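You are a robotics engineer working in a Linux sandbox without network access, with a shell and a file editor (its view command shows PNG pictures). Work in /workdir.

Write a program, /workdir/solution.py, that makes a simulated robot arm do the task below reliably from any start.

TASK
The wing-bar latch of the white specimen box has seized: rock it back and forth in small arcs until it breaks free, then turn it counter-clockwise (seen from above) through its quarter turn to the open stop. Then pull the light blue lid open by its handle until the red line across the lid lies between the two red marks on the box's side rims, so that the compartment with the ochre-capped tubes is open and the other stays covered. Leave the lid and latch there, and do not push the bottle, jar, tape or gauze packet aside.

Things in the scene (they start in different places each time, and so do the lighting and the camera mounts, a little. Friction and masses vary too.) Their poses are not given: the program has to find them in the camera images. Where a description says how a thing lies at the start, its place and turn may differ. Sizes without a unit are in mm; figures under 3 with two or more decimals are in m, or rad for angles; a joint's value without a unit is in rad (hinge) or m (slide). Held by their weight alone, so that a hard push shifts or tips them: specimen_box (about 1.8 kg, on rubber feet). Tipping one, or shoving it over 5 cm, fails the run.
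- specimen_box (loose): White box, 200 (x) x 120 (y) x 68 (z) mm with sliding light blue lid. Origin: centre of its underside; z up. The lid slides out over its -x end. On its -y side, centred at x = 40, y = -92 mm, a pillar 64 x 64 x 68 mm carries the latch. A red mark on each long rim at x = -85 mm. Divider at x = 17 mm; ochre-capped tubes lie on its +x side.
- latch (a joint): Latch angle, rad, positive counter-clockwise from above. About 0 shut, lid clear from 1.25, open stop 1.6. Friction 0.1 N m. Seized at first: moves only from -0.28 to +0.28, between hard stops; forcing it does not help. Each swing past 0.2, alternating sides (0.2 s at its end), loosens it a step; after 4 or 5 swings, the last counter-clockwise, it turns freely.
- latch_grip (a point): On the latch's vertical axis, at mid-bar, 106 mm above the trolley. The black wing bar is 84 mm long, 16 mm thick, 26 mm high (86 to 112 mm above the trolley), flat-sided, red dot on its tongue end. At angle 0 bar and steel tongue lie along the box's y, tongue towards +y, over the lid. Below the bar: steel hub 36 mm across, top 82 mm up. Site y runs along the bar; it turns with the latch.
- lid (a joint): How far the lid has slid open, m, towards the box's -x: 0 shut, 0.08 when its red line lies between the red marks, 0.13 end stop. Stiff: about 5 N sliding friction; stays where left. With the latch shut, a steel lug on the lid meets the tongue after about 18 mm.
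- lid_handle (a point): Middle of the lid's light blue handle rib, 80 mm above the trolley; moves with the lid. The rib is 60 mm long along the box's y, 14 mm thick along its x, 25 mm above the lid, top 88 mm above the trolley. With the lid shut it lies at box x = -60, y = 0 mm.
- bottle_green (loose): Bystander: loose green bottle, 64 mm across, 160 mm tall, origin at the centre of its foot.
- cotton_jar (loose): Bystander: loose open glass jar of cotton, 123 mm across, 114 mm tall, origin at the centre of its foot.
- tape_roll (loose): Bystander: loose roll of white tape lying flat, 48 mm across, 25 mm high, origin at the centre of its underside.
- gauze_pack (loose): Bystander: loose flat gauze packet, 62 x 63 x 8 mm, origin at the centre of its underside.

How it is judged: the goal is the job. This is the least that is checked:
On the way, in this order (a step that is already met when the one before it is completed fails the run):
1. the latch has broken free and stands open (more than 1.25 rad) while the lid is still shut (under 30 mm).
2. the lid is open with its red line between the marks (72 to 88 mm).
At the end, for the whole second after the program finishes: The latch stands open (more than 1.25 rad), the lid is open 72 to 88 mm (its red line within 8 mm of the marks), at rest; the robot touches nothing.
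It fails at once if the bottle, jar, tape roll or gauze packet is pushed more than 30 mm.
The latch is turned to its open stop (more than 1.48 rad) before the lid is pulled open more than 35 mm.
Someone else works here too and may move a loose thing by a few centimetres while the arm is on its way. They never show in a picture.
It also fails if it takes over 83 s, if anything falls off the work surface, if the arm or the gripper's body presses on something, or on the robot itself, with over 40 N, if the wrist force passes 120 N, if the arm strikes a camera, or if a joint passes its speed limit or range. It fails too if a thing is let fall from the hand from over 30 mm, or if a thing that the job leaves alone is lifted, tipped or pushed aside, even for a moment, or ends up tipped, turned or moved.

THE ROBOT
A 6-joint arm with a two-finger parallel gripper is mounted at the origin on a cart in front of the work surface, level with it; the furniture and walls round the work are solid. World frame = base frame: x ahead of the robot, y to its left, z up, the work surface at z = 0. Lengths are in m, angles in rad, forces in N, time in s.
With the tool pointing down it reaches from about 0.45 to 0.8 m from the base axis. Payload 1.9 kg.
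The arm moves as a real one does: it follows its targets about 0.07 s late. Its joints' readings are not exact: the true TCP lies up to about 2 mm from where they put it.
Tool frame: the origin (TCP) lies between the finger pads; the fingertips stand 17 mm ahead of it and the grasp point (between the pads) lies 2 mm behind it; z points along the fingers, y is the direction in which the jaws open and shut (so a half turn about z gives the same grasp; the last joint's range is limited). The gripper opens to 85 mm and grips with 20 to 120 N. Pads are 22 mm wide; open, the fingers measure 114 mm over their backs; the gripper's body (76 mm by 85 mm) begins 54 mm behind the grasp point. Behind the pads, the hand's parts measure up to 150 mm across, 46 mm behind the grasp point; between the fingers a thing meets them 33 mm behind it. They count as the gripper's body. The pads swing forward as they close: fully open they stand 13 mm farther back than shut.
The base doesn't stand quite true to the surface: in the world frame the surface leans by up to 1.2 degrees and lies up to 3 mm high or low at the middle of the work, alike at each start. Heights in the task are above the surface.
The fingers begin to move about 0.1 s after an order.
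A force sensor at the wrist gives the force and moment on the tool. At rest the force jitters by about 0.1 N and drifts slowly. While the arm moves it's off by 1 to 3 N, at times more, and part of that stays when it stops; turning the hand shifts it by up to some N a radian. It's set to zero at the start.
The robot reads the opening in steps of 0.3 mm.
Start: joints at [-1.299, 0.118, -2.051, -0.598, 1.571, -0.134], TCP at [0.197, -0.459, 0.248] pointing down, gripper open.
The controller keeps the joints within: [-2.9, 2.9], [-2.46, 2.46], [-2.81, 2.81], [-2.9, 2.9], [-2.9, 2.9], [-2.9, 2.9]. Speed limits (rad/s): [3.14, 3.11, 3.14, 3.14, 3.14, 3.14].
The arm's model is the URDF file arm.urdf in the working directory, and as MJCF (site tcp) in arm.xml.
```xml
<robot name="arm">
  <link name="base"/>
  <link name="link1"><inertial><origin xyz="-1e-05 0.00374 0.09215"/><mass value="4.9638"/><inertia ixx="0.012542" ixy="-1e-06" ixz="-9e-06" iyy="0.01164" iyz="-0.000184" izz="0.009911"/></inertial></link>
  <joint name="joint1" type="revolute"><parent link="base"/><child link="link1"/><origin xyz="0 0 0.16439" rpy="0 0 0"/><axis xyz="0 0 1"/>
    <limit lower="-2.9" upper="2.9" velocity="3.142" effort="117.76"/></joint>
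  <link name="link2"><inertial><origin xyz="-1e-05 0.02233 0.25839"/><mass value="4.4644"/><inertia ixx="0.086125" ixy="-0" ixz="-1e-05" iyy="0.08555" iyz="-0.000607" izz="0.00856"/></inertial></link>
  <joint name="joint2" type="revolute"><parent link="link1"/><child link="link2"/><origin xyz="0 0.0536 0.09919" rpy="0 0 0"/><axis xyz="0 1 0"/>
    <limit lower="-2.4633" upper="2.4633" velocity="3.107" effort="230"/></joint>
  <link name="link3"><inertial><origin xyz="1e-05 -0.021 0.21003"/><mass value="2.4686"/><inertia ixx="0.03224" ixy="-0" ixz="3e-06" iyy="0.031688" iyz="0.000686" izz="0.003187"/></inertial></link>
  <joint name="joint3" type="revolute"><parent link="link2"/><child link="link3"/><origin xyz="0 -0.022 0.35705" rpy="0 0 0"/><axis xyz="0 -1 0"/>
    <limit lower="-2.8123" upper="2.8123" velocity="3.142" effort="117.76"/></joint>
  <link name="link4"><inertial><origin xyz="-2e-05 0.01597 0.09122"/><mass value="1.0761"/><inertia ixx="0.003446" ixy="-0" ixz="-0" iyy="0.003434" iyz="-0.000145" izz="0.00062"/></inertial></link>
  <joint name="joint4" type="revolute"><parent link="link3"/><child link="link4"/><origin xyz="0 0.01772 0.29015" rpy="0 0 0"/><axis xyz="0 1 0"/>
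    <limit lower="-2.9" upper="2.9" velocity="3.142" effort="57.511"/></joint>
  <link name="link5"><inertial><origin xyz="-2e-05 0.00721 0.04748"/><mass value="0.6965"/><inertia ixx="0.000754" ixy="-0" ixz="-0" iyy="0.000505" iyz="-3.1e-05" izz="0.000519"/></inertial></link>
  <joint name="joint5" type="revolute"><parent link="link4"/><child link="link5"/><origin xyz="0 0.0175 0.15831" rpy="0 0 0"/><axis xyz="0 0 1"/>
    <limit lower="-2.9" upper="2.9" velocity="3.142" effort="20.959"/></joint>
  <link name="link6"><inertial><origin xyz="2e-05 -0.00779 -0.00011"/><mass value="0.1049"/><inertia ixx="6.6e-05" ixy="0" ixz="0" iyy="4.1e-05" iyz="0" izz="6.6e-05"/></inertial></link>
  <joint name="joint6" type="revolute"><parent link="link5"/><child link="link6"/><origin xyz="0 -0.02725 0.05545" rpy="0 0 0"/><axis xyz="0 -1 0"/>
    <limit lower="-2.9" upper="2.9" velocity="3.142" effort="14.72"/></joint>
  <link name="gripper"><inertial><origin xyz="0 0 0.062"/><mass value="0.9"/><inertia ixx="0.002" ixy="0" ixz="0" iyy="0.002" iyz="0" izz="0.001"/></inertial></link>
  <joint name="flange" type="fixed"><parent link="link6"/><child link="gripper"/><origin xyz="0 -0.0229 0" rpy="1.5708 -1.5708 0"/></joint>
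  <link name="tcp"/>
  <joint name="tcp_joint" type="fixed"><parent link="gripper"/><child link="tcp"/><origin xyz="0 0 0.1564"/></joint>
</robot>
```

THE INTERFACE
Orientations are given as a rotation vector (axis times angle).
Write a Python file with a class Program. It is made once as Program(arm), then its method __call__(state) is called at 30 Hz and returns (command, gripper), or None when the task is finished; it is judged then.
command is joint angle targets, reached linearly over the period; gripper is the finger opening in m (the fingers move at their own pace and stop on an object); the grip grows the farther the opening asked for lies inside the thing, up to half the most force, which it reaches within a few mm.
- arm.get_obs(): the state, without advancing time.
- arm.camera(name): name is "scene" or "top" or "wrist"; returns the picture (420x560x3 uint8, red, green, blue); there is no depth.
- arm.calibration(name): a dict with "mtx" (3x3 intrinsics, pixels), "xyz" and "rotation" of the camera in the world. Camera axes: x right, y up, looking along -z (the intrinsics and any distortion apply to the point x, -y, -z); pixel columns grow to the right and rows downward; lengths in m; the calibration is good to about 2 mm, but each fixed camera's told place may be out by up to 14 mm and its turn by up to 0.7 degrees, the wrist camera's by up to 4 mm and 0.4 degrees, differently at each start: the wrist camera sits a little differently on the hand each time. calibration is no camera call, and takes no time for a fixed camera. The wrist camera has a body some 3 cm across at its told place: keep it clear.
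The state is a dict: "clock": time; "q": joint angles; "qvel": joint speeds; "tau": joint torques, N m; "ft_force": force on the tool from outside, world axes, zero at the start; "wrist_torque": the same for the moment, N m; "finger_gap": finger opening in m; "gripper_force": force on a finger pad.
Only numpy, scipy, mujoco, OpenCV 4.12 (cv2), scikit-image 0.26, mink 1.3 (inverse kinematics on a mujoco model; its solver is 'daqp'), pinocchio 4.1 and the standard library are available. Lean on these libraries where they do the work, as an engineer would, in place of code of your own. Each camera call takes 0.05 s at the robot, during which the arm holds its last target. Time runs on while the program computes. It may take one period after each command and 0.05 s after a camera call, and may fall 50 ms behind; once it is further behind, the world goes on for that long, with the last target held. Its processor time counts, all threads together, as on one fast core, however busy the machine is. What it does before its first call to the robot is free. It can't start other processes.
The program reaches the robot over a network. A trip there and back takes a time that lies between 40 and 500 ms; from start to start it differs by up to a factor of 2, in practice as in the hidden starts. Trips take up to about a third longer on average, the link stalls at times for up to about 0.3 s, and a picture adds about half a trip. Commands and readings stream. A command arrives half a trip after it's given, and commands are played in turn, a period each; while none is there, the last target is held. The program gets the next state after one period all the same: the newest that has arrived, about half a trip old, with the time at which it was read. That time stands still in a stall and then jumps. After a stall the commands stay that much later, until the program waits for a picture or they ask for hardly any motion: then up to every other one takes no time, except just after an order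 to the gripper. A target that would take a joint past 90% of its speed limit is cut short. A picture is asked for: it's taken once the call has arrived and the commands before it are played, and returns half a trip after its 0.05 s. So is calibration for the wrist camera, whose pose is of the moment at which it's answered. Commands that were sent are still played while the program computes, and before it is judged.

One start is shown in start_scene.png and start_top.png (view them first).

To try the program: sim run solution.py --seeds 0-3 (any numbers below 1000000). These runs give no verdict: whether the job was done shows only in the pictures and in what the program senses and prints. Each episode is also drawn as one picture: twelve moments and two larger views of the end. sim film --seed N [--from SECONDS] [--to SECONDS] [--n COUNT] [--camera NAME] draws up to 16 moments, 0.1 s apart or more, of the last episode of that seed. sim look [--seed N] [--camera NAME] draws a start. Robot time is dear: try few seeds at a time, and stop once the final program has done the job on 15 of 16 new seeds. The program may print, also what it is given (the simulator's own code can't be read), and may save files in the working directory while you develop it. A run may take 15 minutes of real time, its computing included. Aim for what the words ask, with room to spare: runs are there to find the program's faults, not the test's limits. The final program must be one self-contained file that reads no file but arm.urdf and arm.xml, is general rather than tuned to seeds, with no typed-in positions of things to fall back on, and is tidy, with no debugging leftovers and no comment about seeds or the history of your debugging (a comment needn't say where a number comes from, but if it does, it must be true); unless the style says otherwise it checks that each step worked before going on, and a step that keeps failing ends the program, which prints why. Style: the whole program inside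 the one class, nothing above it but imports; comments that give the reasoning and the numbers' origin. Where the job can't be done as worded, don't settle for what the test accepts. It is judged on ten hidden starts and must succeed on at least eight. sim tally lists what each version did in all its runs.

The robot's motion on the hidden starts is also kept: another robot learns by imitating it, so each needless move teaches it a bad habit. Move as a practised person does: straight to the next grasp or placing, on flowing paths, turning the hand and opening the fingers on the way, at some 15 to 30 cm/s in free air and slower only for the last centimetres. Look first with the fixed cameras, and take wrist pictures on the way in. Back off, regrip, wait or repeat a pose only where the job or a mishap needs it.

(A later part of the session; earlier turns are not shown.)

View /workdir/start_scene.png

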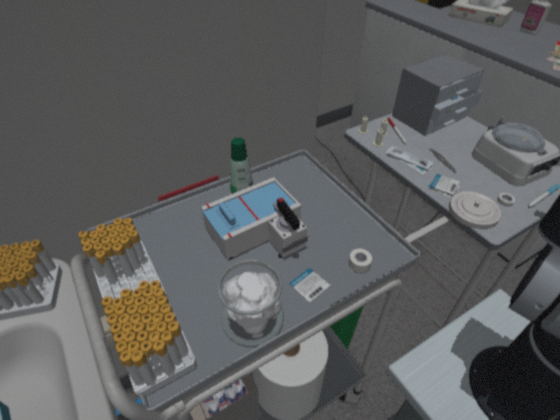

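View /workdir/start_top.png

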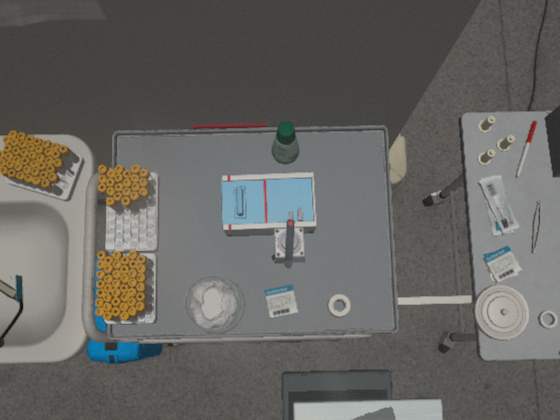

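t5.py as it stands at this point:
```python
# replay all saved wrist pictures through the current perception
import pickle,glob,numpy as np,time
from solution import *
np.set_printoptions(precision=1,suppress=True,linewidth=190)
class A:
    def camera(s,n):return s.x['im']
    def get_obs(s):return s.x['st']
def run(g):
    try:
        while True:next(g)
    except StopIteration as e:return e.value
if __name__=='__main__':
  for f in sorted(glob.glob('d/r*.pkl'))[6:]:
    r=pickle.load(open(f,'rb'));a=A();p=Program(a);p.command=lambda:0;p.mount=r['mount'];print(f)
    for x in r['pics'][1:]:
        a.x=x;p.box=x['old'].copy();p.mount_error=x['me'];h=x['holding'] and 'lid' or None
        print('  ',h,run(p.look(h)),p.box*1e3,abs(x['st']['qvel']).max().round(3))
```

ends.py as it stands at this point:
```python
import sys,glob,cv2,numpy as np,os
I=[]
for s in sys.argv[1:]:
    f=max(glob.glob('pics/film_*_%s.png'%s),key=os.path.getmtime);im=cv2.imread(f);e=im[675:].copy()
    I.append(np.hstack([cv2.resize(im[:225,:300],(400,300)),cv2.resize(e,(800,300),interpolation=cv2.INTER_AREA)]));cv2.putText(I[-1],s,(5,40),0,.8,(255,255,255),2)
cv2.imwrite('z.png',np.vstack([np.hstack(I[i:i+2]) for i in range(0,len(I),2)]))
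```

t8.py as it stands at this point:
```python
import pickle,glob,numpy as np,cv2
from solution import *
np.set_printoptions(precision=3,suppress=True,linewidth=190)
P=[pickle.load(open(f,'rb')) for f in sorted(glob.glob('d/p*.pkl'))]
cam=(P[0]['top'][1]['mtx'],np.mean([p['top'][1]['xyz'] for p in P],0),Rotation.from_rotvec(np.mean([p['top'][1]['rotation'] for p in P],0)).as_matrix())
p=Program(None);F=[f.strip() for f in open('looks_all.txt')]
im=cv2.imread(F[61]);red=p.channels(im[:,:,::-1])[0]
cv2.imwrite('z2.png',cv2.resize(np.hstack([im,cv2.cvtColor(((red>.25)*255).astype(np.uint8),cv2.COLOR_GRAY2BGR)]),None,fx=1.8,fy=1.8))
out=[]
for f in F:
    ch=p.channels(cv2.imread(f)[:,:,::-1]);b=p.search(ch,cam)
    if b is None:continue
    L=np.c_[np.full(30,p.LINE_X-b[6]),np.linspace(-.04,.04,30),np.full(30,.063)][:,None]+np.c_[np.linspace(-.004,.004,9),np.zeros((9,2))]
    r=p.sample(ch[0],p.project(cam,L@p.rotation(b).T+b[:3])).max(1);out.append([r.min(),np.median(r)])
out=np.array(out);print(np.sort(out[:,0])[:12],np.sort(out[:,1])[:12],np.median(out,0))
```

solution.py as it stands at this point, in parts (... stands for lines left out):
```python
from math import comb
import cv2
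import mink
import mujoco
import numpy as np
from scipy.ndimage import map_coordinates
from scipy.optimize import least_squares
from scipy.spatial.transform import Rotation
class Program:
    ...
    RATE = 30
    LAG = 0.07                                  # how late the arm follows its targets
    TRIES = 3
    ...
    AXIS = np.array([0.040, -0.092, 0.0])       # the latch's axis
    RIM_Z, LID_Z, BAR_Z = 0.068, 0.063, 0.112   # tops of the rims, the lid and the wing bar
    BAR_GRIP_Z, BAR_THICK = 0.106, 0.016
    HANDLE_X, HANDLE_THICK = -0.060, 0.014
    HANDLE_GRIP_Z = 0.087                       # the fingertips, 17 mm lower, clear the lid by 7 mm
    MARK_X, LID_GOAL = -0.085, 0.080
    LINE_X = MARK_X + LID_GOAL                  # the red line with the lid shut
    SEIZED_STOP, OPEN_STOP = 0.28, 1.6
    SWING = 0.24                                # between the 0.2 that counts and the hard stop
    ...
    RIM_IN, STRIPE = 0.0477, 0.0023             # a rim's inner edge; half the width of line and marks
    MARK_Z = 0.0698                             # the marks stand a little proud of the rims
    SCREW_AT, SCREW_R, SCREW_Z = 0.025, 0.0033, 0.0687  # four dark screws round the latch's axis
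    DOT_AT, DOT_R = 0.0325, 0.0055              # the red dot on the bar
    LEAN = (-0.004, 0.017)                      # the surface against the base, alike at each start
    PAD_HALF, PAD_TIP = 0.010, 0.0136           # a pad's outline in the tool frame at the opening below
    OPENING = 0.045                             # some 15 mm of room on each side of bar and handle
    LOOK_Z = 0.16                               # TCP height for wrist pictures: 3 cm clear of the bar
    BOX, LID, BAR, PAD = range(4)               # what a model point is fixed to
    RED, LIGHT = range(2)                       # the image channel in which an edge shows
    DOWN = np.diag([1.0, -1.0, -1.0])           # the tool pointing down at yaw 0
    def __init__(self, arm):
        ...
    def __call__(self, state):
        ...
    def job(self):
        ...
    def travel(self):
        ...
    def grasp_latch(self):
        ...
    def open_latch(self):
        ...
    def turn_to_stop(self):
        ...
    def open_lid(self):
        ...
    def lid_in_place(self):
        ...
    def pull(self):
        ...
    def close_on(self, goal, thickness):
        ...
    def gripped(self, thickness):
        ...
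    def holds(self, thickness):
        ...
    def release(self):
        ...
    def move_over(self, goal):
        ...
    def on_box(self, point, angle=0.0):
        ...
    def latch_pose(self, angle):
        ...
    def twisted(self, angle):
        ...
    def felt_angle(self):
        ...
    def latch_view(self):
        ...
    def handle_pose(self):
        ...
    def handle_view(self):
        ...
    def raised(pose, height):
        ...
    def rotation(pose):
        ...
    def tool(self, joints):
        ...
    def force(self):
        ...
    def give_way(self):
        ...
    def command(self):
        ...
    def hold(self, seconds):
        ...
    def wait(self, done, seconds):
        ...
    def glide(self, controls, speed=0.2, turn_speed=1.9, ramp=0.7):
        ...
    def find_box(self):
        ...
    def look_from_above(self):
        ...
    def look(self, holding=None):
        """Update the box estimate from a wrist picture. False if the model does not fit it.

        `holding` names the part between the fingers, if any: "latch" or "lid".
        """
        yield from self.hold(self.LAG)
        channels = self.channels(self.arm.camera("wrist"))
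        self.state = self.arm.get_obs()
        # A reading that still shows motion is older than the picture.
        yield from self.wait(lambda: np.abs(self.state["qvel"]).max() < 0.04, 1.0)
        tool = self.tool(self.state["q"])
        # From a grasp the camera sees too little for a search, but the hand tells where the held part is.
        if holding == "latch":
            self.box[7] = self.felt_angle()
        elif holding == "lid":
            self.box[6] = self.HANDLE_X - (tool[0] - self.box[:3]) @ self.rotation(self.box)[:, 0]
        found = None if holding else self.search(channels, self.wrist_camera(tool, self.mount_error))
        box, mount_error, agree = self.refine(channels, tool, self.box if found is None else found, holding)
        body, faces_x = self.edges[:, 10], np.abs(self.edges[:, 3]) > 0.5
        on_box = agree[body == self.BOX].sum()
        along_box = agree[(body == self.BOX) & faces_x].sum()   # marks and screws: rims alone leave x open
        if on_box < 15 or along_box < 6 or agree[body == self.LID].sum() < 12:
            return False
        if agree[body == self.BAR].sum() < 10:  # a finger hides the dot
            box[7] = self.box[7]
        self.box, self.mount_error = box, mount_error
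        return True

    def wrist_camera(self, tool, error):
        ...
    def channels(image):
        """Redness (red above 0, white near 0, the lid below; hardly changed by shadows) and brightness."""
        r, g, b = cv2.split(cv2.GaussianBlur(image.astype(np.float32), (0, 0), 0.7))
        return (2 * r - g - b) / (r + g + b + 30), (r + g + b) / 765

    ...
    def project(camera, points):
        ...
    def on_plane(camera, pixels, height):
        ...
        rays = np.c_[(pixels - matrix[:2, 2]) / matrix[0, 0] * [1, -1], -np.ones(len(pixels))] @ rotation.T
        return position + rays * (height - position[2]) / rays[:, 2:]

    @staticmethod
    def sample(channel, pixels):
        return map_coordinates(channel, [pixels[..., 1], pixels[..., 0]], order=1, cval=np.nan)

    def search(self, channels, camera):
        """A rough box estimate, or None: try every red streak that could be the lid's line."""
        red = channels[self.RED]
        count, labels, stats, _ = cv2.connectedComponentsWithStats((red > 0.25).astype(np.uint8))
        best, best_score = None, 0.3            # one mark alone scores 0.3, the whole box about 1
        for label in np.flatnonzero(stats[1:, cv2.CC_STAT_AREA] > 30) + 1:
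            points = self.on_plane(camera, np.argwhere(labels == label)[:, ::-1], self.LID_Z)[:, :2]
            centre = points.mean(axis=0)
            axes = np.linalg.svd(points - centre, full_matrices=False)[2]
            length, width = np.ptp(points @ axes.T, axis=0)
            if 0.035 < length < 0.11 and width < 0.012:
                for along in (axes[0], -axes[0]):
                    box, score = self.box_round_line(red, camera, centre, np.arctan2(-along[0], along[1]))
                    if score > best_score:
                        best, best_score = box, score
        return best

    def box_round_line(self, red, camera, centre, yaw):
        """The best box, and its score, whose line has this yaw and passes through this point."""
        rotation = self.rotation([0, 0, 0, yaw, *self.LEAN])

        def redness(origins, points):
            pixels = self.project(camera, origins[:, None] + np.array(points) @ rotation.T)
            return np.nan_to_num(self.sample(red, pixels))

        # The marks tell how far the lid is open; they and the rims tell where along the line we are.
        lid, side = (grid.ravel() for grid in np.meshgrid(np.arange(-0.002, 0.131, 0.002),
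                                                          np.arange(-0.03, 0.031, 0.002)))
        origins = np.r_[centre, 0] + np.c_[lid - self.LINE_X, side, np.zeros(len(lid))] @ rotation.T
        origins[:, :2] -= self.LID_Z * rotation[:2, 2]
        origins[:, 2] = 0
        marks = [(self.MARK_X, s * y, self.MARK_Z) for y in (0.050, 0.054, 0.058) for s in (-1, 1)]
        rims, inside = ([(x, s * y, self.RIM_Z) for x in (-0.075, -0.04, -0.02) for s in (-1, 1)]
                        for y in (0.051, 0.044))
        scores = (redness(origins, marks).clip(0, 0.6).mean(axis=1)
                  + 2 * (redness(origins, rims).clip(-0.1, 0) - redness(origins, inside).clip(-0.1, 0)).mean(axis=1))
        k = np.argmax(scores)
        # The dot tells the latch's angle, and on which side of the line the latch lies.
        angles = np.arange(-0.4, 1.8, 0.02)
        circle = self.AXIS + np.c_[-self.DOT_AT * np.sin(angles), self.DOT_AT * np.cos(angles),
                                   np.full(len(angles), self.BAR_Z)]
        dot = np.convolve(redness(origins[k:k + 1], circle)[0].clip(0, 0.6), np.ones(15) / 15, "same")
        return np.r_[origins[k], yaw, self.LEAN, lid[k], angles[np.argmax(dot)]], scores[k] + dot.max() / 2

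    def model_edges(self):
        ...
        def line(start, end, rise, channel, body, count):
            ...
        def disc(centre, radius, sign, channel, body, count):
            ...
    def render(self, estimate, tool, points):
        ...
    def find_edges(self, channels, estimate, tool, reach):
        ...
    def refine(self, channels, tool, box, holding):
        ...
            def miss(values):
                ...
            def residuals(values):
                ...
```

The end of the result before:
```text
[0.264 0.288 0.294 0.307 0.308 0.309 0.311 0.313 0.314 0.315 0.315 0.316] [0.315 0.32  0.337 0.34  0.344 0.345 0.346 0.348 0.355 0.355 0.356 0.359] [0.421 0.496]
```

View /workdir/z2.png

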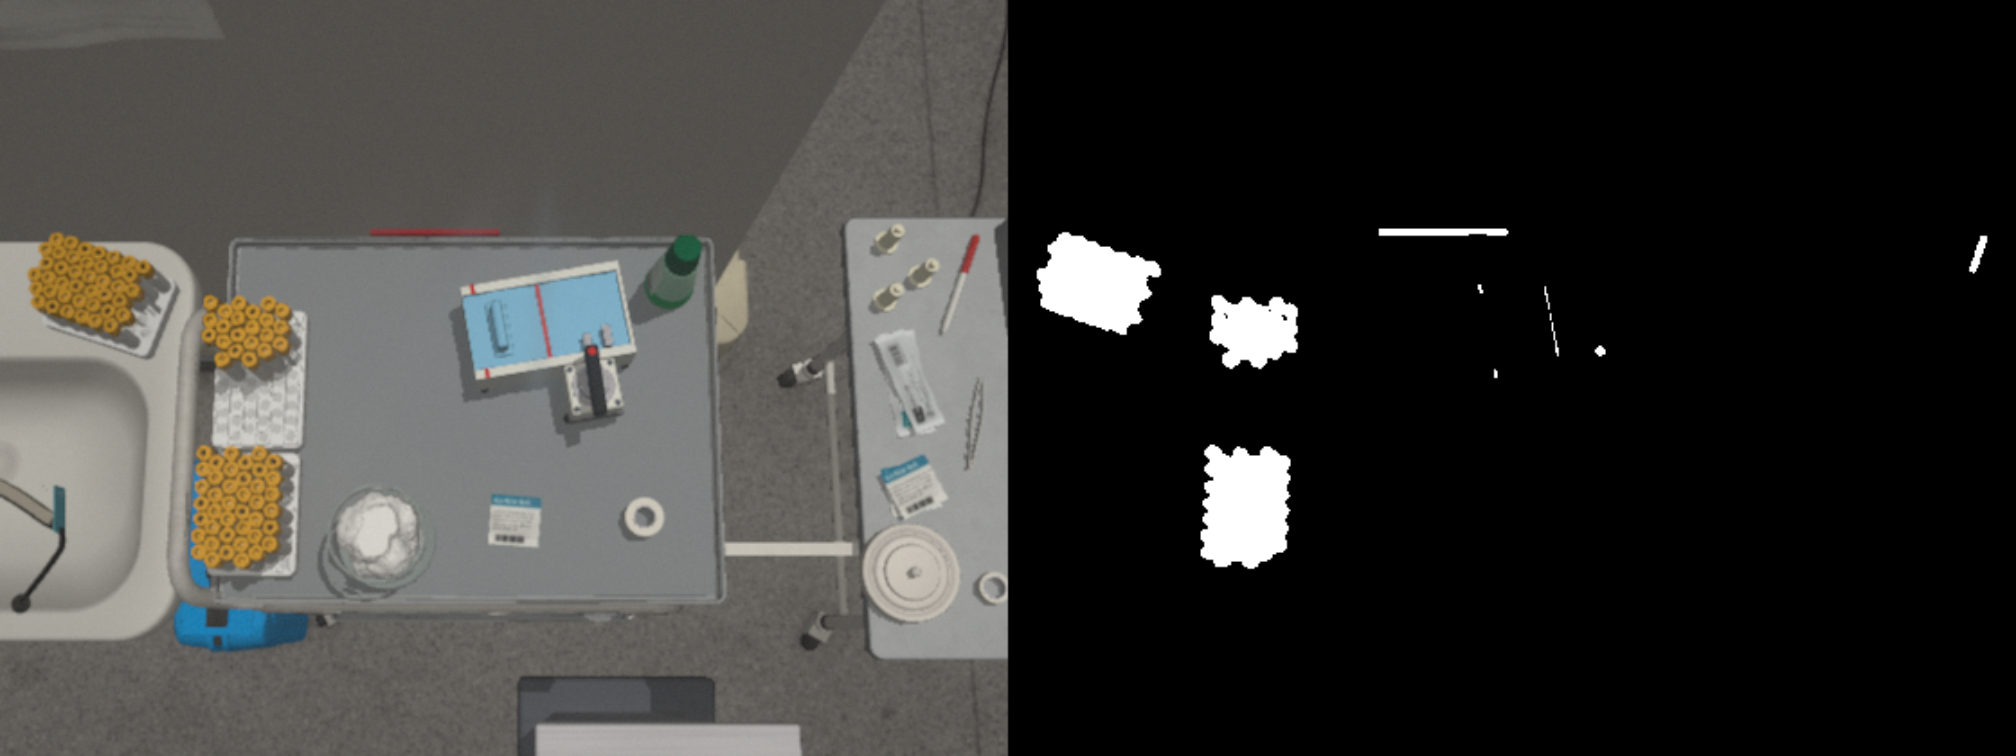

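```bash
cd /workdir; python3 - <<'E'
s=open('solution.py').read()
a=s.index("    def search(self");b=s.index("    def box_round_line")
s=s[:a]+'''    def search(self, channels, camera):
        """A rough box estimate, or None: try every red streak that could be the lid's line."""
        red = channels[self.RED]
        best, best_score = None, 0.3            # one mark alone scores 0.3, the whole box about 1
        for threshold in (0.25, 0.1):           # seen from the top camera the line is 2 px wide and may be pale
            for centre, along in self.streaks(red > threshold, camera):
                for x, y in (along, -along):
                    box, score = self.box_round_line(red, camera, centre, np.arctan2(-x, y))
                    if score > best_score:
                        best, best_score = box, score
            if best_score > 0.6:
                break
        return best

    def streaks(self, mask, camera):
        """Centre and direction, at the lid's height, of each blob shaped like the line or a good part of it."""
        _, labels, stats, _ = cv2.connectedComponentsWithStats(mask.astype(np.uint8))
        areas = stats[:, cv2.CC_STAT_AREA]
        for label in np.flatnonzero((areas > 30) & (areas < 6000)):
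            points = self.on_plane(camera, np.argwhere(labels == label)[:, ::-1], self.LID_Z)[:, :2]
            centre = points.mean(axis=0)
            axes = np.linalg.svd(points - centre, full_matrices=False)[2]
            length, width = np.ptp(points @ axes.T, axis=0)
            if 0.035 < length < 0.11 and width < 0.012:
                yield centre, axes[0]

'''+s[b:]
open('solution.py','w').write(s)
E
cat > t9.py <<'E'
from t5 import *
P=[pickle.load(open(f,'rb')) for f in sorted(glob.glob('d/p*.pkl'))]
cam=(P[0]['top'][1]['mtx'],np.mean([p['top'][1]['xyz'] for p in P],0),Rotation.from_rotvec(np.mean([p['top'][1]['rotation'] for p in P],0)).as_matrix())
rng=np.random.default_rng(0)
def deg(im,k):
    f=im.astype(np.float32)
    if k==1:f=cv2.GaussianBlur(f,(0,0),.6)
    if k==2:f=f*.55+rng.normal(0,2,f.shape)
    if k==3:f=f*[1.1,1,.9]
    if k==4:f=f*[.9,1,1.1]
    if k==5:f=f*1.25
    return f.clip(0,255).astype(np.uint8)
p=Program(None);T=[cv2.imread(f.strip())[:,:,::-1] for f in open('looks_all.txt')];ref=[p.search(p.channels(i),cam) for i in T];print('top missing',sum(r is None for r in ref),len(ref))
for k in range(1,6):
    B=[p.search(p.channels(deg(i,k)),cam) for i in T];print('top',k,'bad',sum(b is None or np.abs(b[:2]-r[:2]).max()>.008 or abs(b[3]-r[3])>.06 for b,r in zip(B,ref)))
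Rs=[pickle.load(open(f,'rb')) for f in sorted(glob.glob('d/r*.pkl'))[10:14]+sorted(glob.glob('d/r*.pkl'))[6:9]]
for k in range(6):
    E=[];bad=0
    for r in Rs:
        a=A();p=Program(a);p.command=lambda:0;p.mount=r['mount']
        for x in r['pics'][1:]:
            a.x=dict(x,im=deg(x['im'],k));p.box=x['old'].copy();p.mount_error=x['me']
            if run(p.look(x['holding'] and 'lid' or None)):E.append(np.abs(p.box-x['box'])[[0,1,2,3,6]])
            else:bad+=1
    print('wrist',k,'bad',bad,'of',bad+len(E),np.max(E,0)*1e3)
E
OMP_NUM_THREADS=1 OPENBLAS_NUM_THREADS=1 python3 t9.py
```

```text
top missing 0 201
top 1 bad 0
top 2 bad 0
top 3 bad 0
top 4 bad 11
top 5 bad 0
wrist 0 bad 0 of 22 [0.1 0.2 0.1 3.3 0.2]
wrist 1 bad 0 of 22 [0.1 0.1 0.2 2.  0.2]
wrist 2 bad 0 of 22 [ 1.   0.6  0.5 13.9  0.8]
wrist 3 bad 0 of 22 [0.1 0.3 0.1 4.1 0.2]
wrist 4 bad 0 of 22 [  50.8   89.1    3.9 3141.2   80.2]
wrist 5 bad 0 of 22 [0.1 0.3 0.2 4.3 0.2]
```

```bash
cd /workdir; python3 - <<'E'
s=open('solution.py').read()
def rep(a,b):
    global s
    assert s.count(a)==1,a
    s=s.replace(a,b)
rep('''        return (2 * r - g - b) / (r + g + b + 30), (r + g + b) / 765
''','''        red = (2 * r - g - b) / (r + g + b + 30)
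        tint = np.median(red[::4, ::4])         # most of the scene is grey, so this is the light's colour
        return red - tint, (r + g + b) / 765
''')
rep('''        box, mount_error, agree = self.refine(channels, tool, self.box if found is None else found, holding)
''','''        if found is None or np.cos(found[3] - self.box[3]) < 0:     # nobody turns the box end for end
            found = self.box
        box, mount_error, agree = self.refine(channels, tool, found, holding)
''')
open('solution.py','w').write(s)
E
OMP_NUM_THREADS=1 OPENBLAS_NUM_THREADS=1 python3 t9.py; sed -n '/def search/,$p' solution.py
```

```text
top missing 0 201
top 1 bad 0
top 2 bad 0
top 3 bad 0
top 4 bad 0
top 5 bad 0
wrist 0 bad 0 of 22 [0.1 0.2 0.1 3.3 0.2]
wrist 1 bad 0 of 22 [0.1 0.1 0.2 2.  0.2]
wrist 2 bad 0 of 22 [ 1.   0.6  0.3 13.9  0.8]
wrist 3 bad 0 of 22 [0.1 0.3 0.1 4.1 0.2]
wrist 4 bad 0 of 22 [0.1 0.2 0.3 1.9 0.2]
wrist 5 bad 0 of 22 [0.1 0.3 0.2 4.3 0.2]
    def search(self, channels, camera):
        """A rough box estimate, or None: try every red streak that could be the lid's line."""
        red = channels[self.RED]
        best, best_score = None, 0.3            # one mark alone scores 0.3, the whole box about 1
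        for threshold in (0.25, 0.1):           # seen from the top camera the line is 2 px wide and may be pale
            for centre, along in self.streaks(red > threshold, camera):
                for x, y in (along, -along):
                    box, score = self.box_round_line(red, camera, centre, np.arctan2(-x, y))
                    if score > best_score:
                        best, best_score = box, score
            if best_score > 0.6:
                break
        return best

    def streaks(self, mask, camera):
        """Centre and direction, at the lid's height, of each blob shaped like the line or a good part of it."""
        _, labels, stats, _ = cv2.connectedComponentsWithStats(mask.astype(np.uint8))
        areas = stats[:, cv2.CC_STAT_AREA]
        for label in np.flatnonzero((areas > 30) & (areas < 6000)):
            points = self.on_plane(camera, np.argwhere(labels == label)[:, ::-1], self.LID_Z)[:, :2]
            centre = points.mean(axis=0)
            axes = np.linalg.svd(points - centre, full_matrices=False)[2]
            length, width = np.ptp(points @ axes.T, axis=0)
            if 0.035 < length < 0.11 and width < 0.012:
                yield centre, axes[0]

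    def box_round_line(self, red, camera, centre, yaw):
        """The best box, and its score, whose line has this yaw and passes through this point."""
        rotation = self.rotation([0, 0, 0, yaw, *self.LEAN])

        def redness(origins, points):
            pixels = self.project(camera, origins[:, None] + np.array(points) @ rotation.T)
            return np.nan_to_num(self.sample(red, pixels))

        # The marks tell how far the lid is open; they and the rims tell where along the line we are.
        lid, side = (grid.ravel() for grid in np.meshgrid(np.arange(-0.002, 0.131, 0.002),
                                                          np.arange(-0.03, 0.031, 0.002)))
        origins = np.r_[centre, 0] + np.c_[lid - self.LINE_X, side, np.zeros(len(lid))] @ rotation.T
        origins[:, :2] -= self.LID_Z * rotation[:2, 2]
        origins[:, 2] = 0
        marks = [(self.MARK_X, s * y, self.MARK_Z) for y in (0.050, 0.054, 0.058) for s in (-1, 1)]
        rims, inside = ([(x, s * y, self.RIM_Z) for x in (-0.075, -0.04, -0.02) for s in (-1, 1)]
                        for y in (0.051, 0.044))
        scores = (redness(origins, marks).clip(0, 0.6).mean(axis=1)
                  + 2 * (redness(origins, rims).clip(-0.1, 0) - redness(origins, inside).clip(-0.1, 0)).mean(axis=1))
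        k = np.argmax(scores)
        # The dot tells the latch's angle, and on which side of the line the latch lies.
        angles = np.arange(-0.4, 1.8, 0.02)
        circle = self.AXIS + np.c_[-self.DOT_AT * np.sin(angles), self.DOT_AT * np.cos(angles),
                                   np.full(len(angles), self.BAR_Z)]
        dot = np.convolve(redness(origins[k:k + 1], circle)[0].clip(0, 0.6), np.ones(15) / 15, "same")
        return np.r_[origins[k], yaw, self.LEAN, lid[k], angles[np.argmax(dot)]], scores[k] + dot.max() / 2

    def model_edges(self):
        """One row per edge point: place, direction in which its channel rises, edge direction, channel, body."""
        rows = []

        def line(start, end, rise, channel, body, count):
            along = np.subtract(end, start) / np.linalg.norm(np.subtract(end, start))
            rows.extend([*point, *rise, *along, channel, body] for point in np.linspace(start, end, count))

        def disc(centre, radius, sign, channel, body, count):
            for angle in np.linspace(0, 2 * np.pi, count, endpoint=False):
                out = np.array([np.cos(angle), np.sin(angle), 0])
                rows.append([*(centre + radius * out), *(sign * out), -out[1], out[0], 0, channel, body])

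        z, w, tip = self.RIM_Z, self.PAD_HALF, self.PAD_TIP
        for s in (-1, 1):
            line((-0.075, s * self.RIM_IN, z), (0.080, s * self.RIM_IN, z), (0, s, 0), self.RED, self.BOX, 30)
            x = self.LINE_X + s * self.STRIPE
            line((x, -0.042, self.LID_Z), (x, 0.042, self.LID_Z), (-s, 0, 0), self.RED, self.LID, 20)
            for t in (-1, 1):
                x = self.MARK_X + t * self.STRIPE
                line((x, s * 0.051, self.MARK_Z), (x, s * 0.057, self.MARK_Z), (-t, 0, 0), self.RED, self.BOX, 6)
                screw = self.AXIS + [s * self.SCREW_AT, t * self.SCREW_AT, self.SCREW_Z]
                disc(screw, self.SCREW_R, 1, self.LIGHT, self.BOX, 10)
            y = s * self.OPENING / 2
            line((w, y + s * 0.001, tip), (w, y + s * 0.006, tip), (0, 0, 1), self.LIGHT, self.PAD, 10)
            line((0.008, y, tip), (-0.008, y, tip), (0, -s, 0), self.LIGHT, self.PAD, 10)
            line((-w, y, tip - 0.003), (-w, y, tip - 0.025), (0, -s, 0), self.LIGHT, self.PAD, 10)
        disc(self.AXIS + [0, self.DOT_AT, self.BAR_Z], self.DOT_R, -1, self.RED, self.BAR, 16)
        return np.array(rows)

    def render(self, estimate, tool, points):
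        """Pixels of the model's edge points, for a box estimate followed by the wrist camera's error."""
        body = self.edges[:, 10]
        local = points.copy()
        local[body == self.LID, 0] -= estimate[6]
        bar, pad = body == self.BAR, body == self.PAD
        local[bar] = Rotation.from_rotvec([0, 0, estimate[7]]).apply(local[bar] - self.AXIS) + self.AXIS
        world = local @ self.rotation(estimate).T + estimate[:3]
        world[pad] = points[pad] @ tool[1].T + tool[0]
        return self.project(self.wrist_camera(tool, estimate[8:]), world)

    def find_edges(self, channels, estimate, tool, reach):
        """Look across each predicted edge for the steepest rise: pixels, normals, and which were found."""
        points, channel = self.edges[:, :3], self.edges[:, 9]
        pixels = self.render(estimate, tool, points)
        rise, along = (self.render(estimate, tool, points + 1e-4 * self.edges[:, k:k + 3]) - pixels for k in (3, 6))
        normals = along[:, ::-1] * [1, -1] / np.linalg.norm(along, axis=1, keepdims=True)
        normals *= np.sign(np.sum(normals * rise, axis=1, keepdims=True))
        steps = np.arange(-reach - 1, reach + 1.1, 0.5)
        track = pixels[:, None] + steps[:, None] * normals[:, None]
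        profile = np.where(channel[:, None] == self.RED, *(self.sample(c, track) for c in channels))
        slope = np.nan_to_num(profile[:, 2:] - profile[:, :-2])
        best = np.argmax(slope[:, 1:-1], axis=1) + 1
        low, peak, high = (slope[np.arange(len(slope)), best + k] for k in (-1, 0, 1))
        found = (peak > 0.02) & (peak >= low) & (peak >= high)
        shift = steps[best + 1] + 0.25 * (high - low) / np.maximum(2 * peak - low - high, 1e-6)
        return pixels + shift[:, None] * normals, normals, found

    def refine(self, channels, tool, box, holding):
        """Fit box and camera mount to the picture's edges; also returns which edge points agree.

        The open pads stand at a known place in the tool frame, so they give away the mount's error,
        which would else put the hand up to 4 mm off the latch's axis. Closed, they are left out.
        """
        prior = np.r_[box, self.mount_error if holding else np.zeros(6)]
        # How far each value may plausibly lie from its prior; the mount's follow the told tolerances.
        mount_spread = np.repeat([0.003, 0.005], 3) * (0.01 if holding else 1)
        spread = np.r_[0.05, 0.05, 0.003, 0.1, 0.003, 0.003, 0.02, 0.2, mount_spread]
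        pad = self.edges[:, 10] == self.PAD
        estimate = np.r_[box, self.mount_error]
        for reach, pad_reach in ((8, 18), (4, 4), (2, 2)):
            on_box, on_pads = (self.find_edges(channels, estimate, tool, r) for r in (reach, pad_reach))
            pixels = np.where(pad[:, None], on_pads[0], on_box[0])
            normals, found = on_box[1], np.where(pad, on_pads[2] & (not holding), on_box[2])

            def miss(values):
                return np.sum((self.render(values, tool, self.edges[:, :3]) - pixels) * normals, axis=1)

            def residuals(values):
                # Edge misses count by a Cauchy loss, so shadows' edges drop out; the priors count in full.
                scaled = miss(values)[found] / (reach / 4)
                return np.r_[np.sign(scaled) * np.sqrt(np.log1p(scaled ** 2)), (values - prior) / spread]

            estimate = least_squares(residuals, estimate, x_scale=spread, ftol=1e-3, max_nfev=12).x
        return estimate[:8], estimate[8:], found & (np.abs(miss(estimate)) < 1)
```

```bash
cd /workdir; sim run solution.py --seeds 2000-2007 | grep -v -e drawn -e printed; python3 ends.py $(seq 2000 2007); sim tally | tail -1
```

View /workdir/z.png

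```text
seed 2000: ran (22.4 s, 0.05 s of it while the program computed)
  peaks (forces smoothed over 0.04 s; joint_speed as a share of its limit): {'wrist_N': 28.89, 'joint_speed': 0.59}
    The latch is at its stop: 1.60 rad.
    Done: the lid is open 79.3 mm.
seed 2001: ran (22.05 s, 0.05 s of it while the program computed)
  peaks (forces smoothed over 0.04 s; joint_speed as a share of its limit): {'wrist_N': 25.82, 'joint_speed': 0.57}
    The latch is at its stop: 1.60 rad.
    Done: the lid is open 80.0 mm.
seed 2002: ran (22.65 s, 0.12 s of it while the program computed)
  peaks (forces smoothed over 0.04 s; joint_speed as a share of its limit): {'wrist_N': 20.3, 'joint_speed': 0.56}
    The latch is at its stop: 1.60 rad.
    Done: the lid is open 80.1 mm.
seed 2003: ran (22.24 s, 0.05 s of it while the program computed)
  peaks (forces smoothed over 0.04 s; joint_speed as a share of its limit): {'wrist_N': 22.13, 'joint_speed': 0.52}
    The latch is at its stop: 1.61 rad.
    Done: the lid is open 81.2 mm.
seed 2004: ran (22.55 s, 0.05 s of it while the program computed)
  peaks (forces smoothed over 0.04 s; joint_speed as a share of its limit): {'wrist_N': 22.38, 'joint_speed': 0.55}
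    The latch is at its stop: 1.60 rad.
    Done: the lid is open 80.2 mm.
seed 2005: ran (21.06 s)
  peaks (forces smoothed over 0.04 s; joint_speed as a share of its limit): {'wrist_N': 21.31, 'joint_speed': 0.57}
    The latch is at its stop: 1.60 rad.
    Done: the lid is open 79.7 mm.
seed 2006: ran (22.95 s)
  peaks (forces smoothed over 0.04 s; joint_speed as a share of its limit): {'wrist_N': 24.33, 'joint_speed': 0.56}
    The latch is at its stop: 1.60 rad.
    Done: the lid is open 79.4 mm.
seed 2007: ran (22.67 s)
  peaks (forces smoothed over 0.04 s; joint_speed as a share of its limit): {'wrist_N': 22.31, 'joint_speed': 0.56}
    The latch is at its stop: 1.60 rad.
    Done: the lid is open 79.3 mm.
8 run
version 11, solution.py as it stands: 8 runs, on seeds 2000-2007; peak wrist force 29 N, highest fall 0 mm, largest shift of a thing to be left alone 0 mm
```

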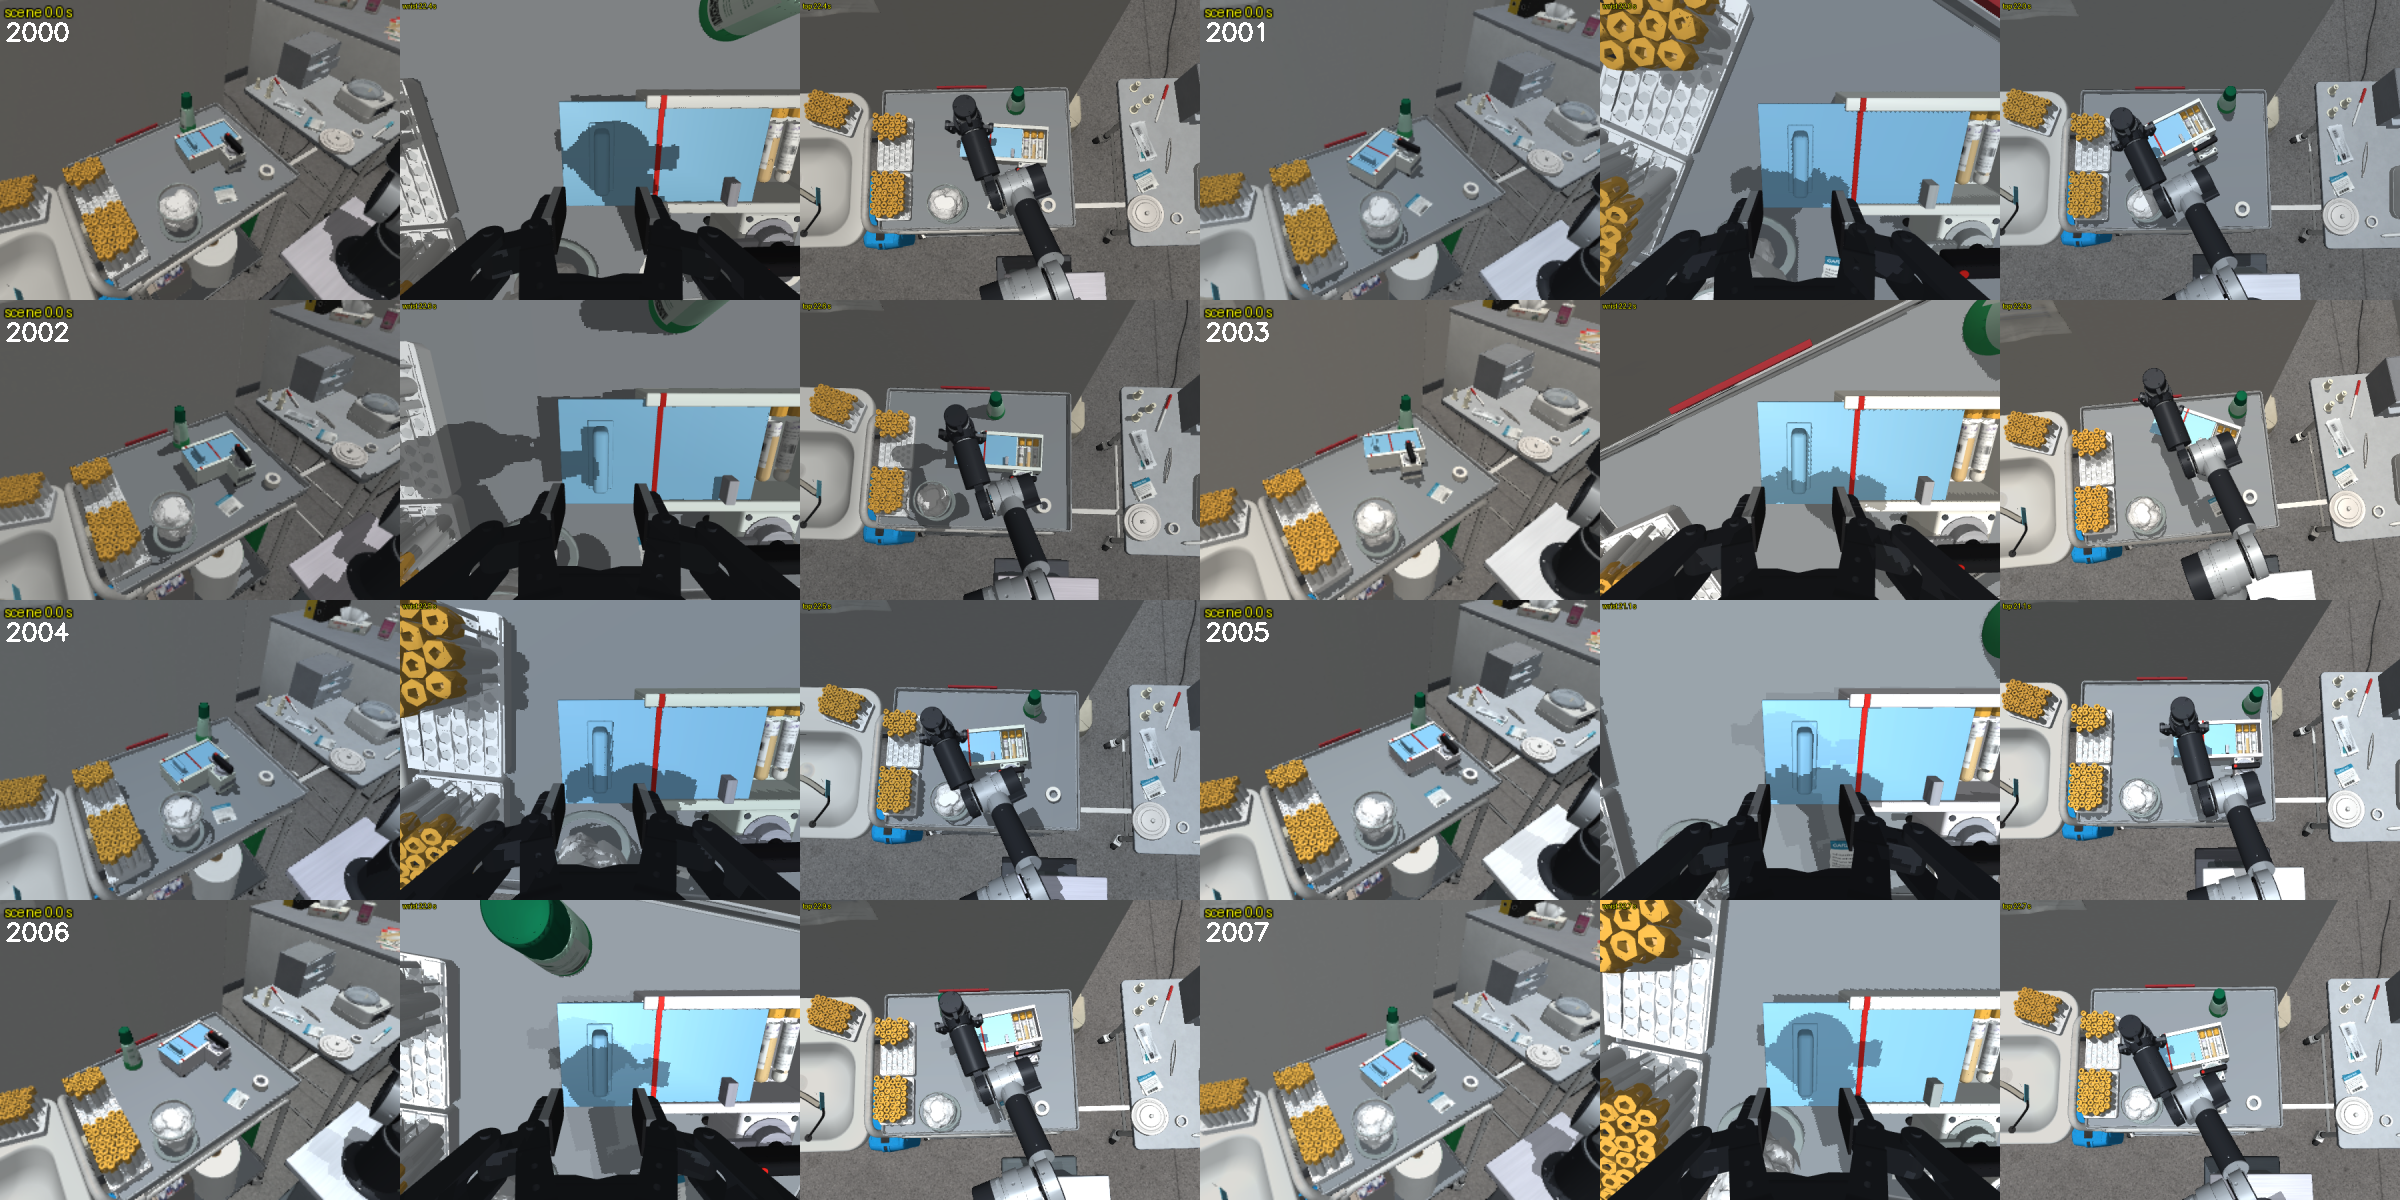

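```bash
cd /workdir; sim run solution.py --seeds 2008-2015 | grep -v -e drawn -e printed; python3 ends.py $(seq 2008 2015); sim tally | tail -1; mkdir -p dev; mv probe*.py mont*.py g*.py t?.py ba*.py vis.py tail.py dev.py f?.py fault.py plot.py pp.py ends.py o? looks*.txt m_*.png z2.png d dev/; ls
```

View /workdir/z.png

```text
seed 2008: ran (22.62 s)
  peaks (forces smoothed over 0.04 s; joint_speed as a share of its limit): {'wrist_N': 26.96, 'joint_speed': 0.54}
    The latch is at its stop: 1.60 rad.
    Done: the lid is open 80.5 mm.
seed 2009: ran (21.16 s)
  peaks (forces smoothed over 0.04 s; joint_speed as a share of its limit): {'wrist_N': 21.13, 'joint_speed': 0.56}
    The latch is at its stop: 1.60 rad.
    Done: the lid is open 79.8 mm.
seed 2010: ran (23.38 s)
  peaks (forces smoothed over 0.04 s; joint_speed as a share of its limit): {'wrist_N': 20.47, 'joint_speed': 0.55}
    The latch is at its stop: 1.60 rad.
    Done: the lid is open 79.9 mm.
seed 2011: ran (22.89 s)
  peaks (forces smoothed over 0.04 s; joint_speed as a share of its limit): {'wrist_N': 21.34, 'joint_speed': 0.54}
    The latch is at its stop: 1.60 rad.
    Done: the lid is open 79.9 mm.
seed 2012: ran (21.6 s, 0.12 s of it while the program computed)
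  peaks (forces smoothed over 0.04 s; joint_speed as a share of its limit): {'wrist_N': 23.49, 'joint_speed': 0.52}
    The latch is at its stop: 1.60 rad.
    Done: the lid is open 80.6 mm.
seed 2013: ran (22.5 s, 0.11 s of it while the program computed)
  peaks (forces smoothed over 0.04 s; joint_speed as a share of its limit): {'wrist_N': 21.37, 'joint_speed': 0.57}
    The latch is at its stop: 1.60 rad.
    Done: the lid is open 78.5 mm.
seed 2014: ran (21.64 s, 0.12 s of it while the program computed)
  peaks (forces smoothed over 0.04 s; joint_speed as a share of its limit): {'wrist_N': 23.9, 'joint_speed': 0.54}
    The latch is at its stop: 1.60 rad.
    Done: the lid is open 80.1 mm.
seed 2015: ran (21.86 s)
  peaks (forces smoothed over 0.04 s; joint_speed as a share of its limit): {'wrist_N': 25.37, 'joint_speed': 0.58}
    The latch is at its stop: 1.61 rad.
    Done: the lid is open 79.8 mm.
8 run
version 11, solution.py as it stands: 16 runs, on seeds 2000-2015; peak wrist force 29 N, highest fall 0 mm, largest shift of a thing to be left alone 0 mm
arm.urdf
arm.xml
dev
pics
solution.py
start_scene.png
start_top.png
z.png
```

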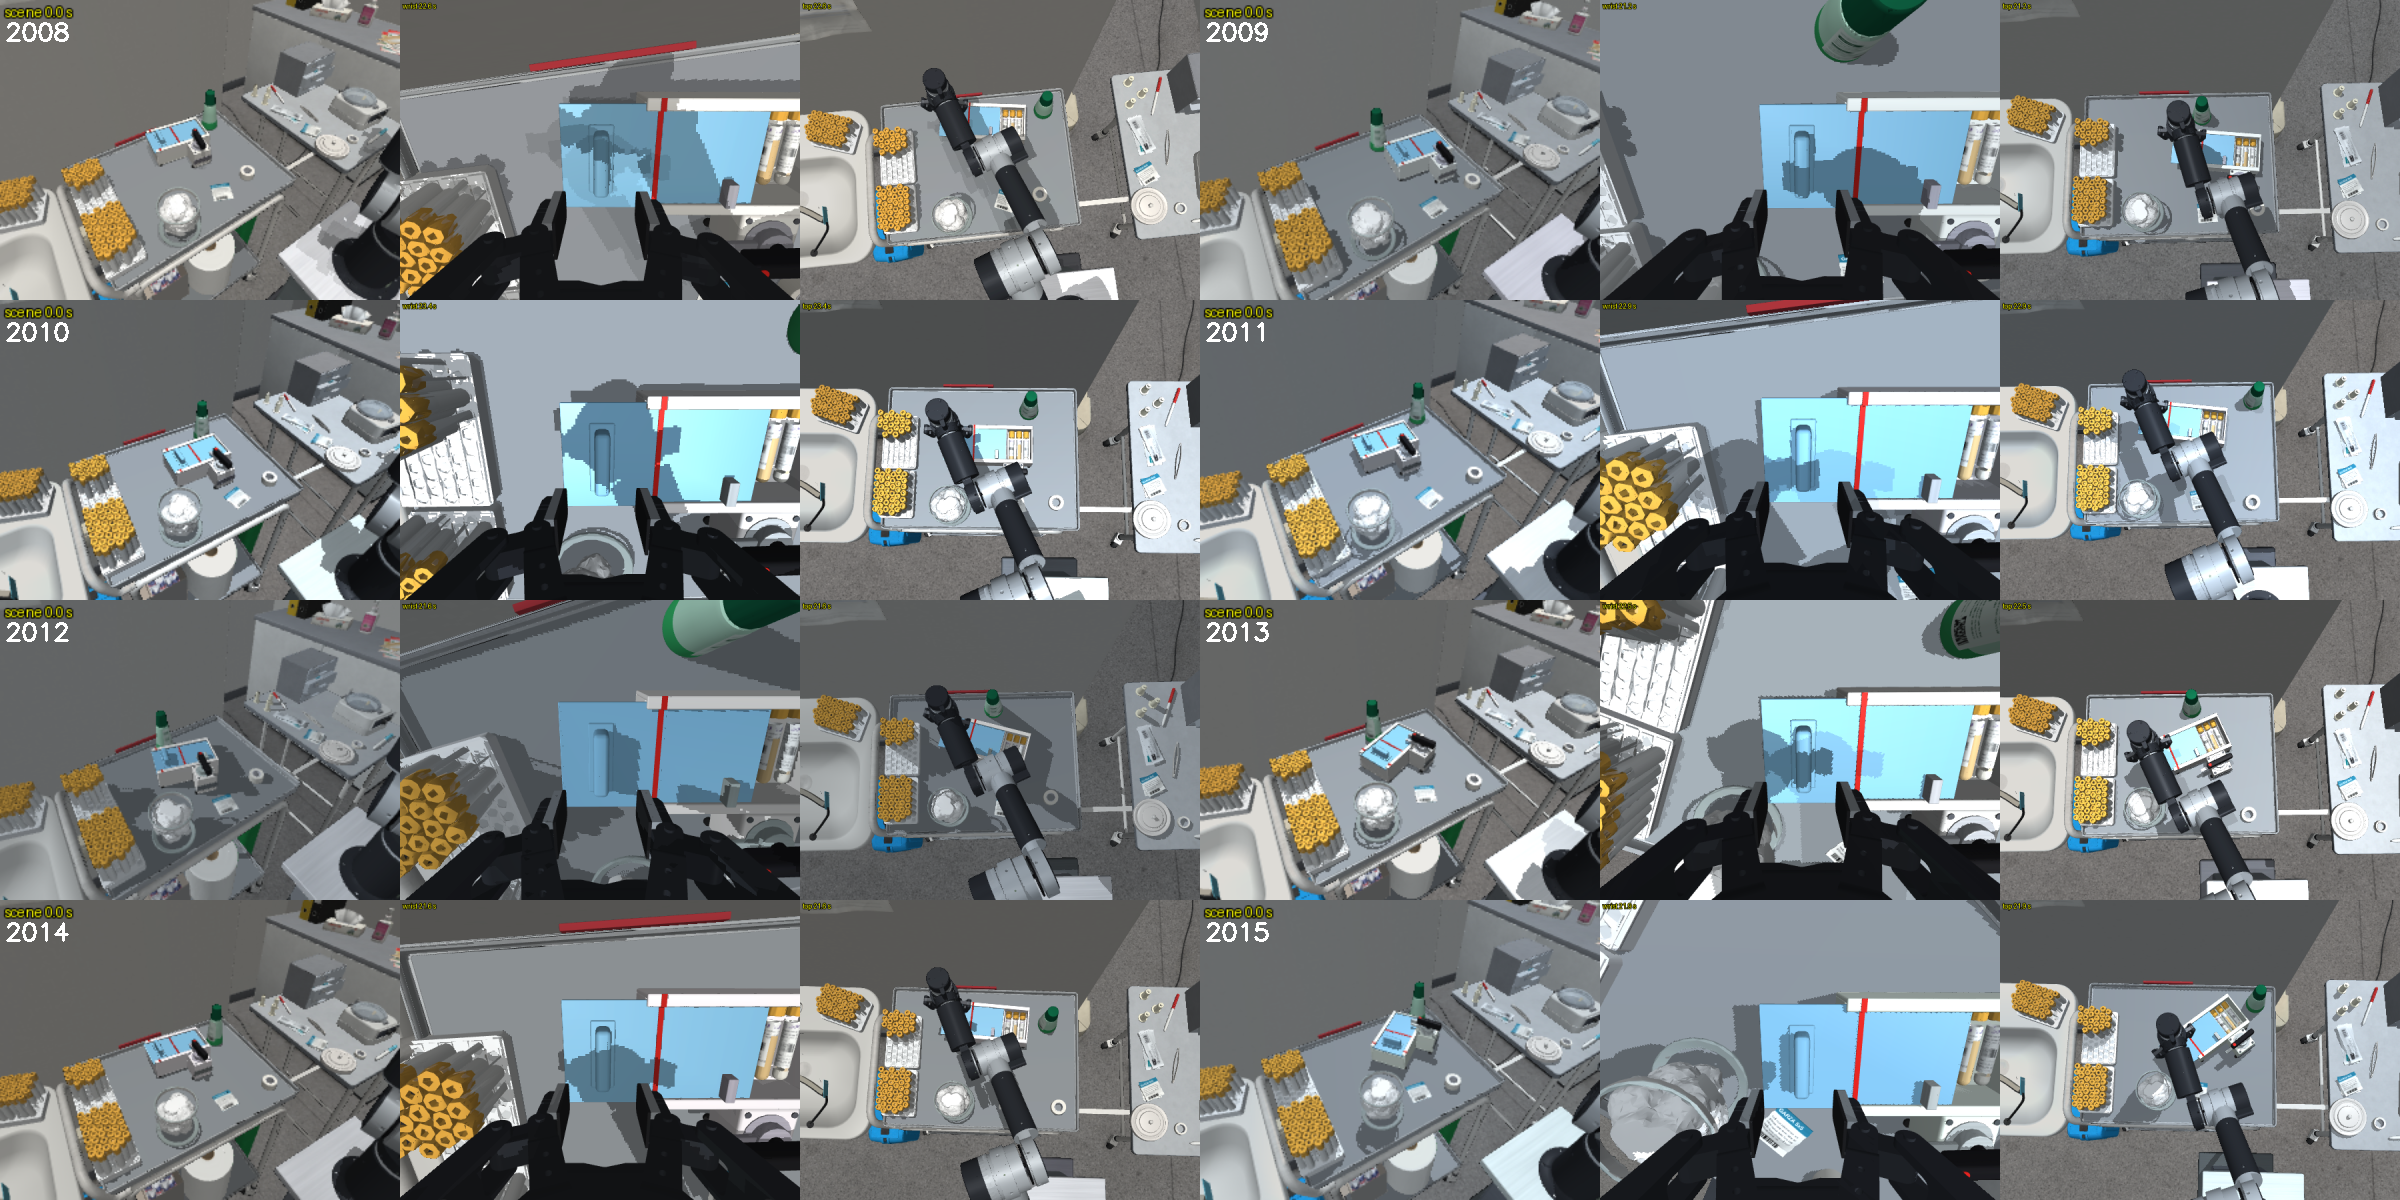

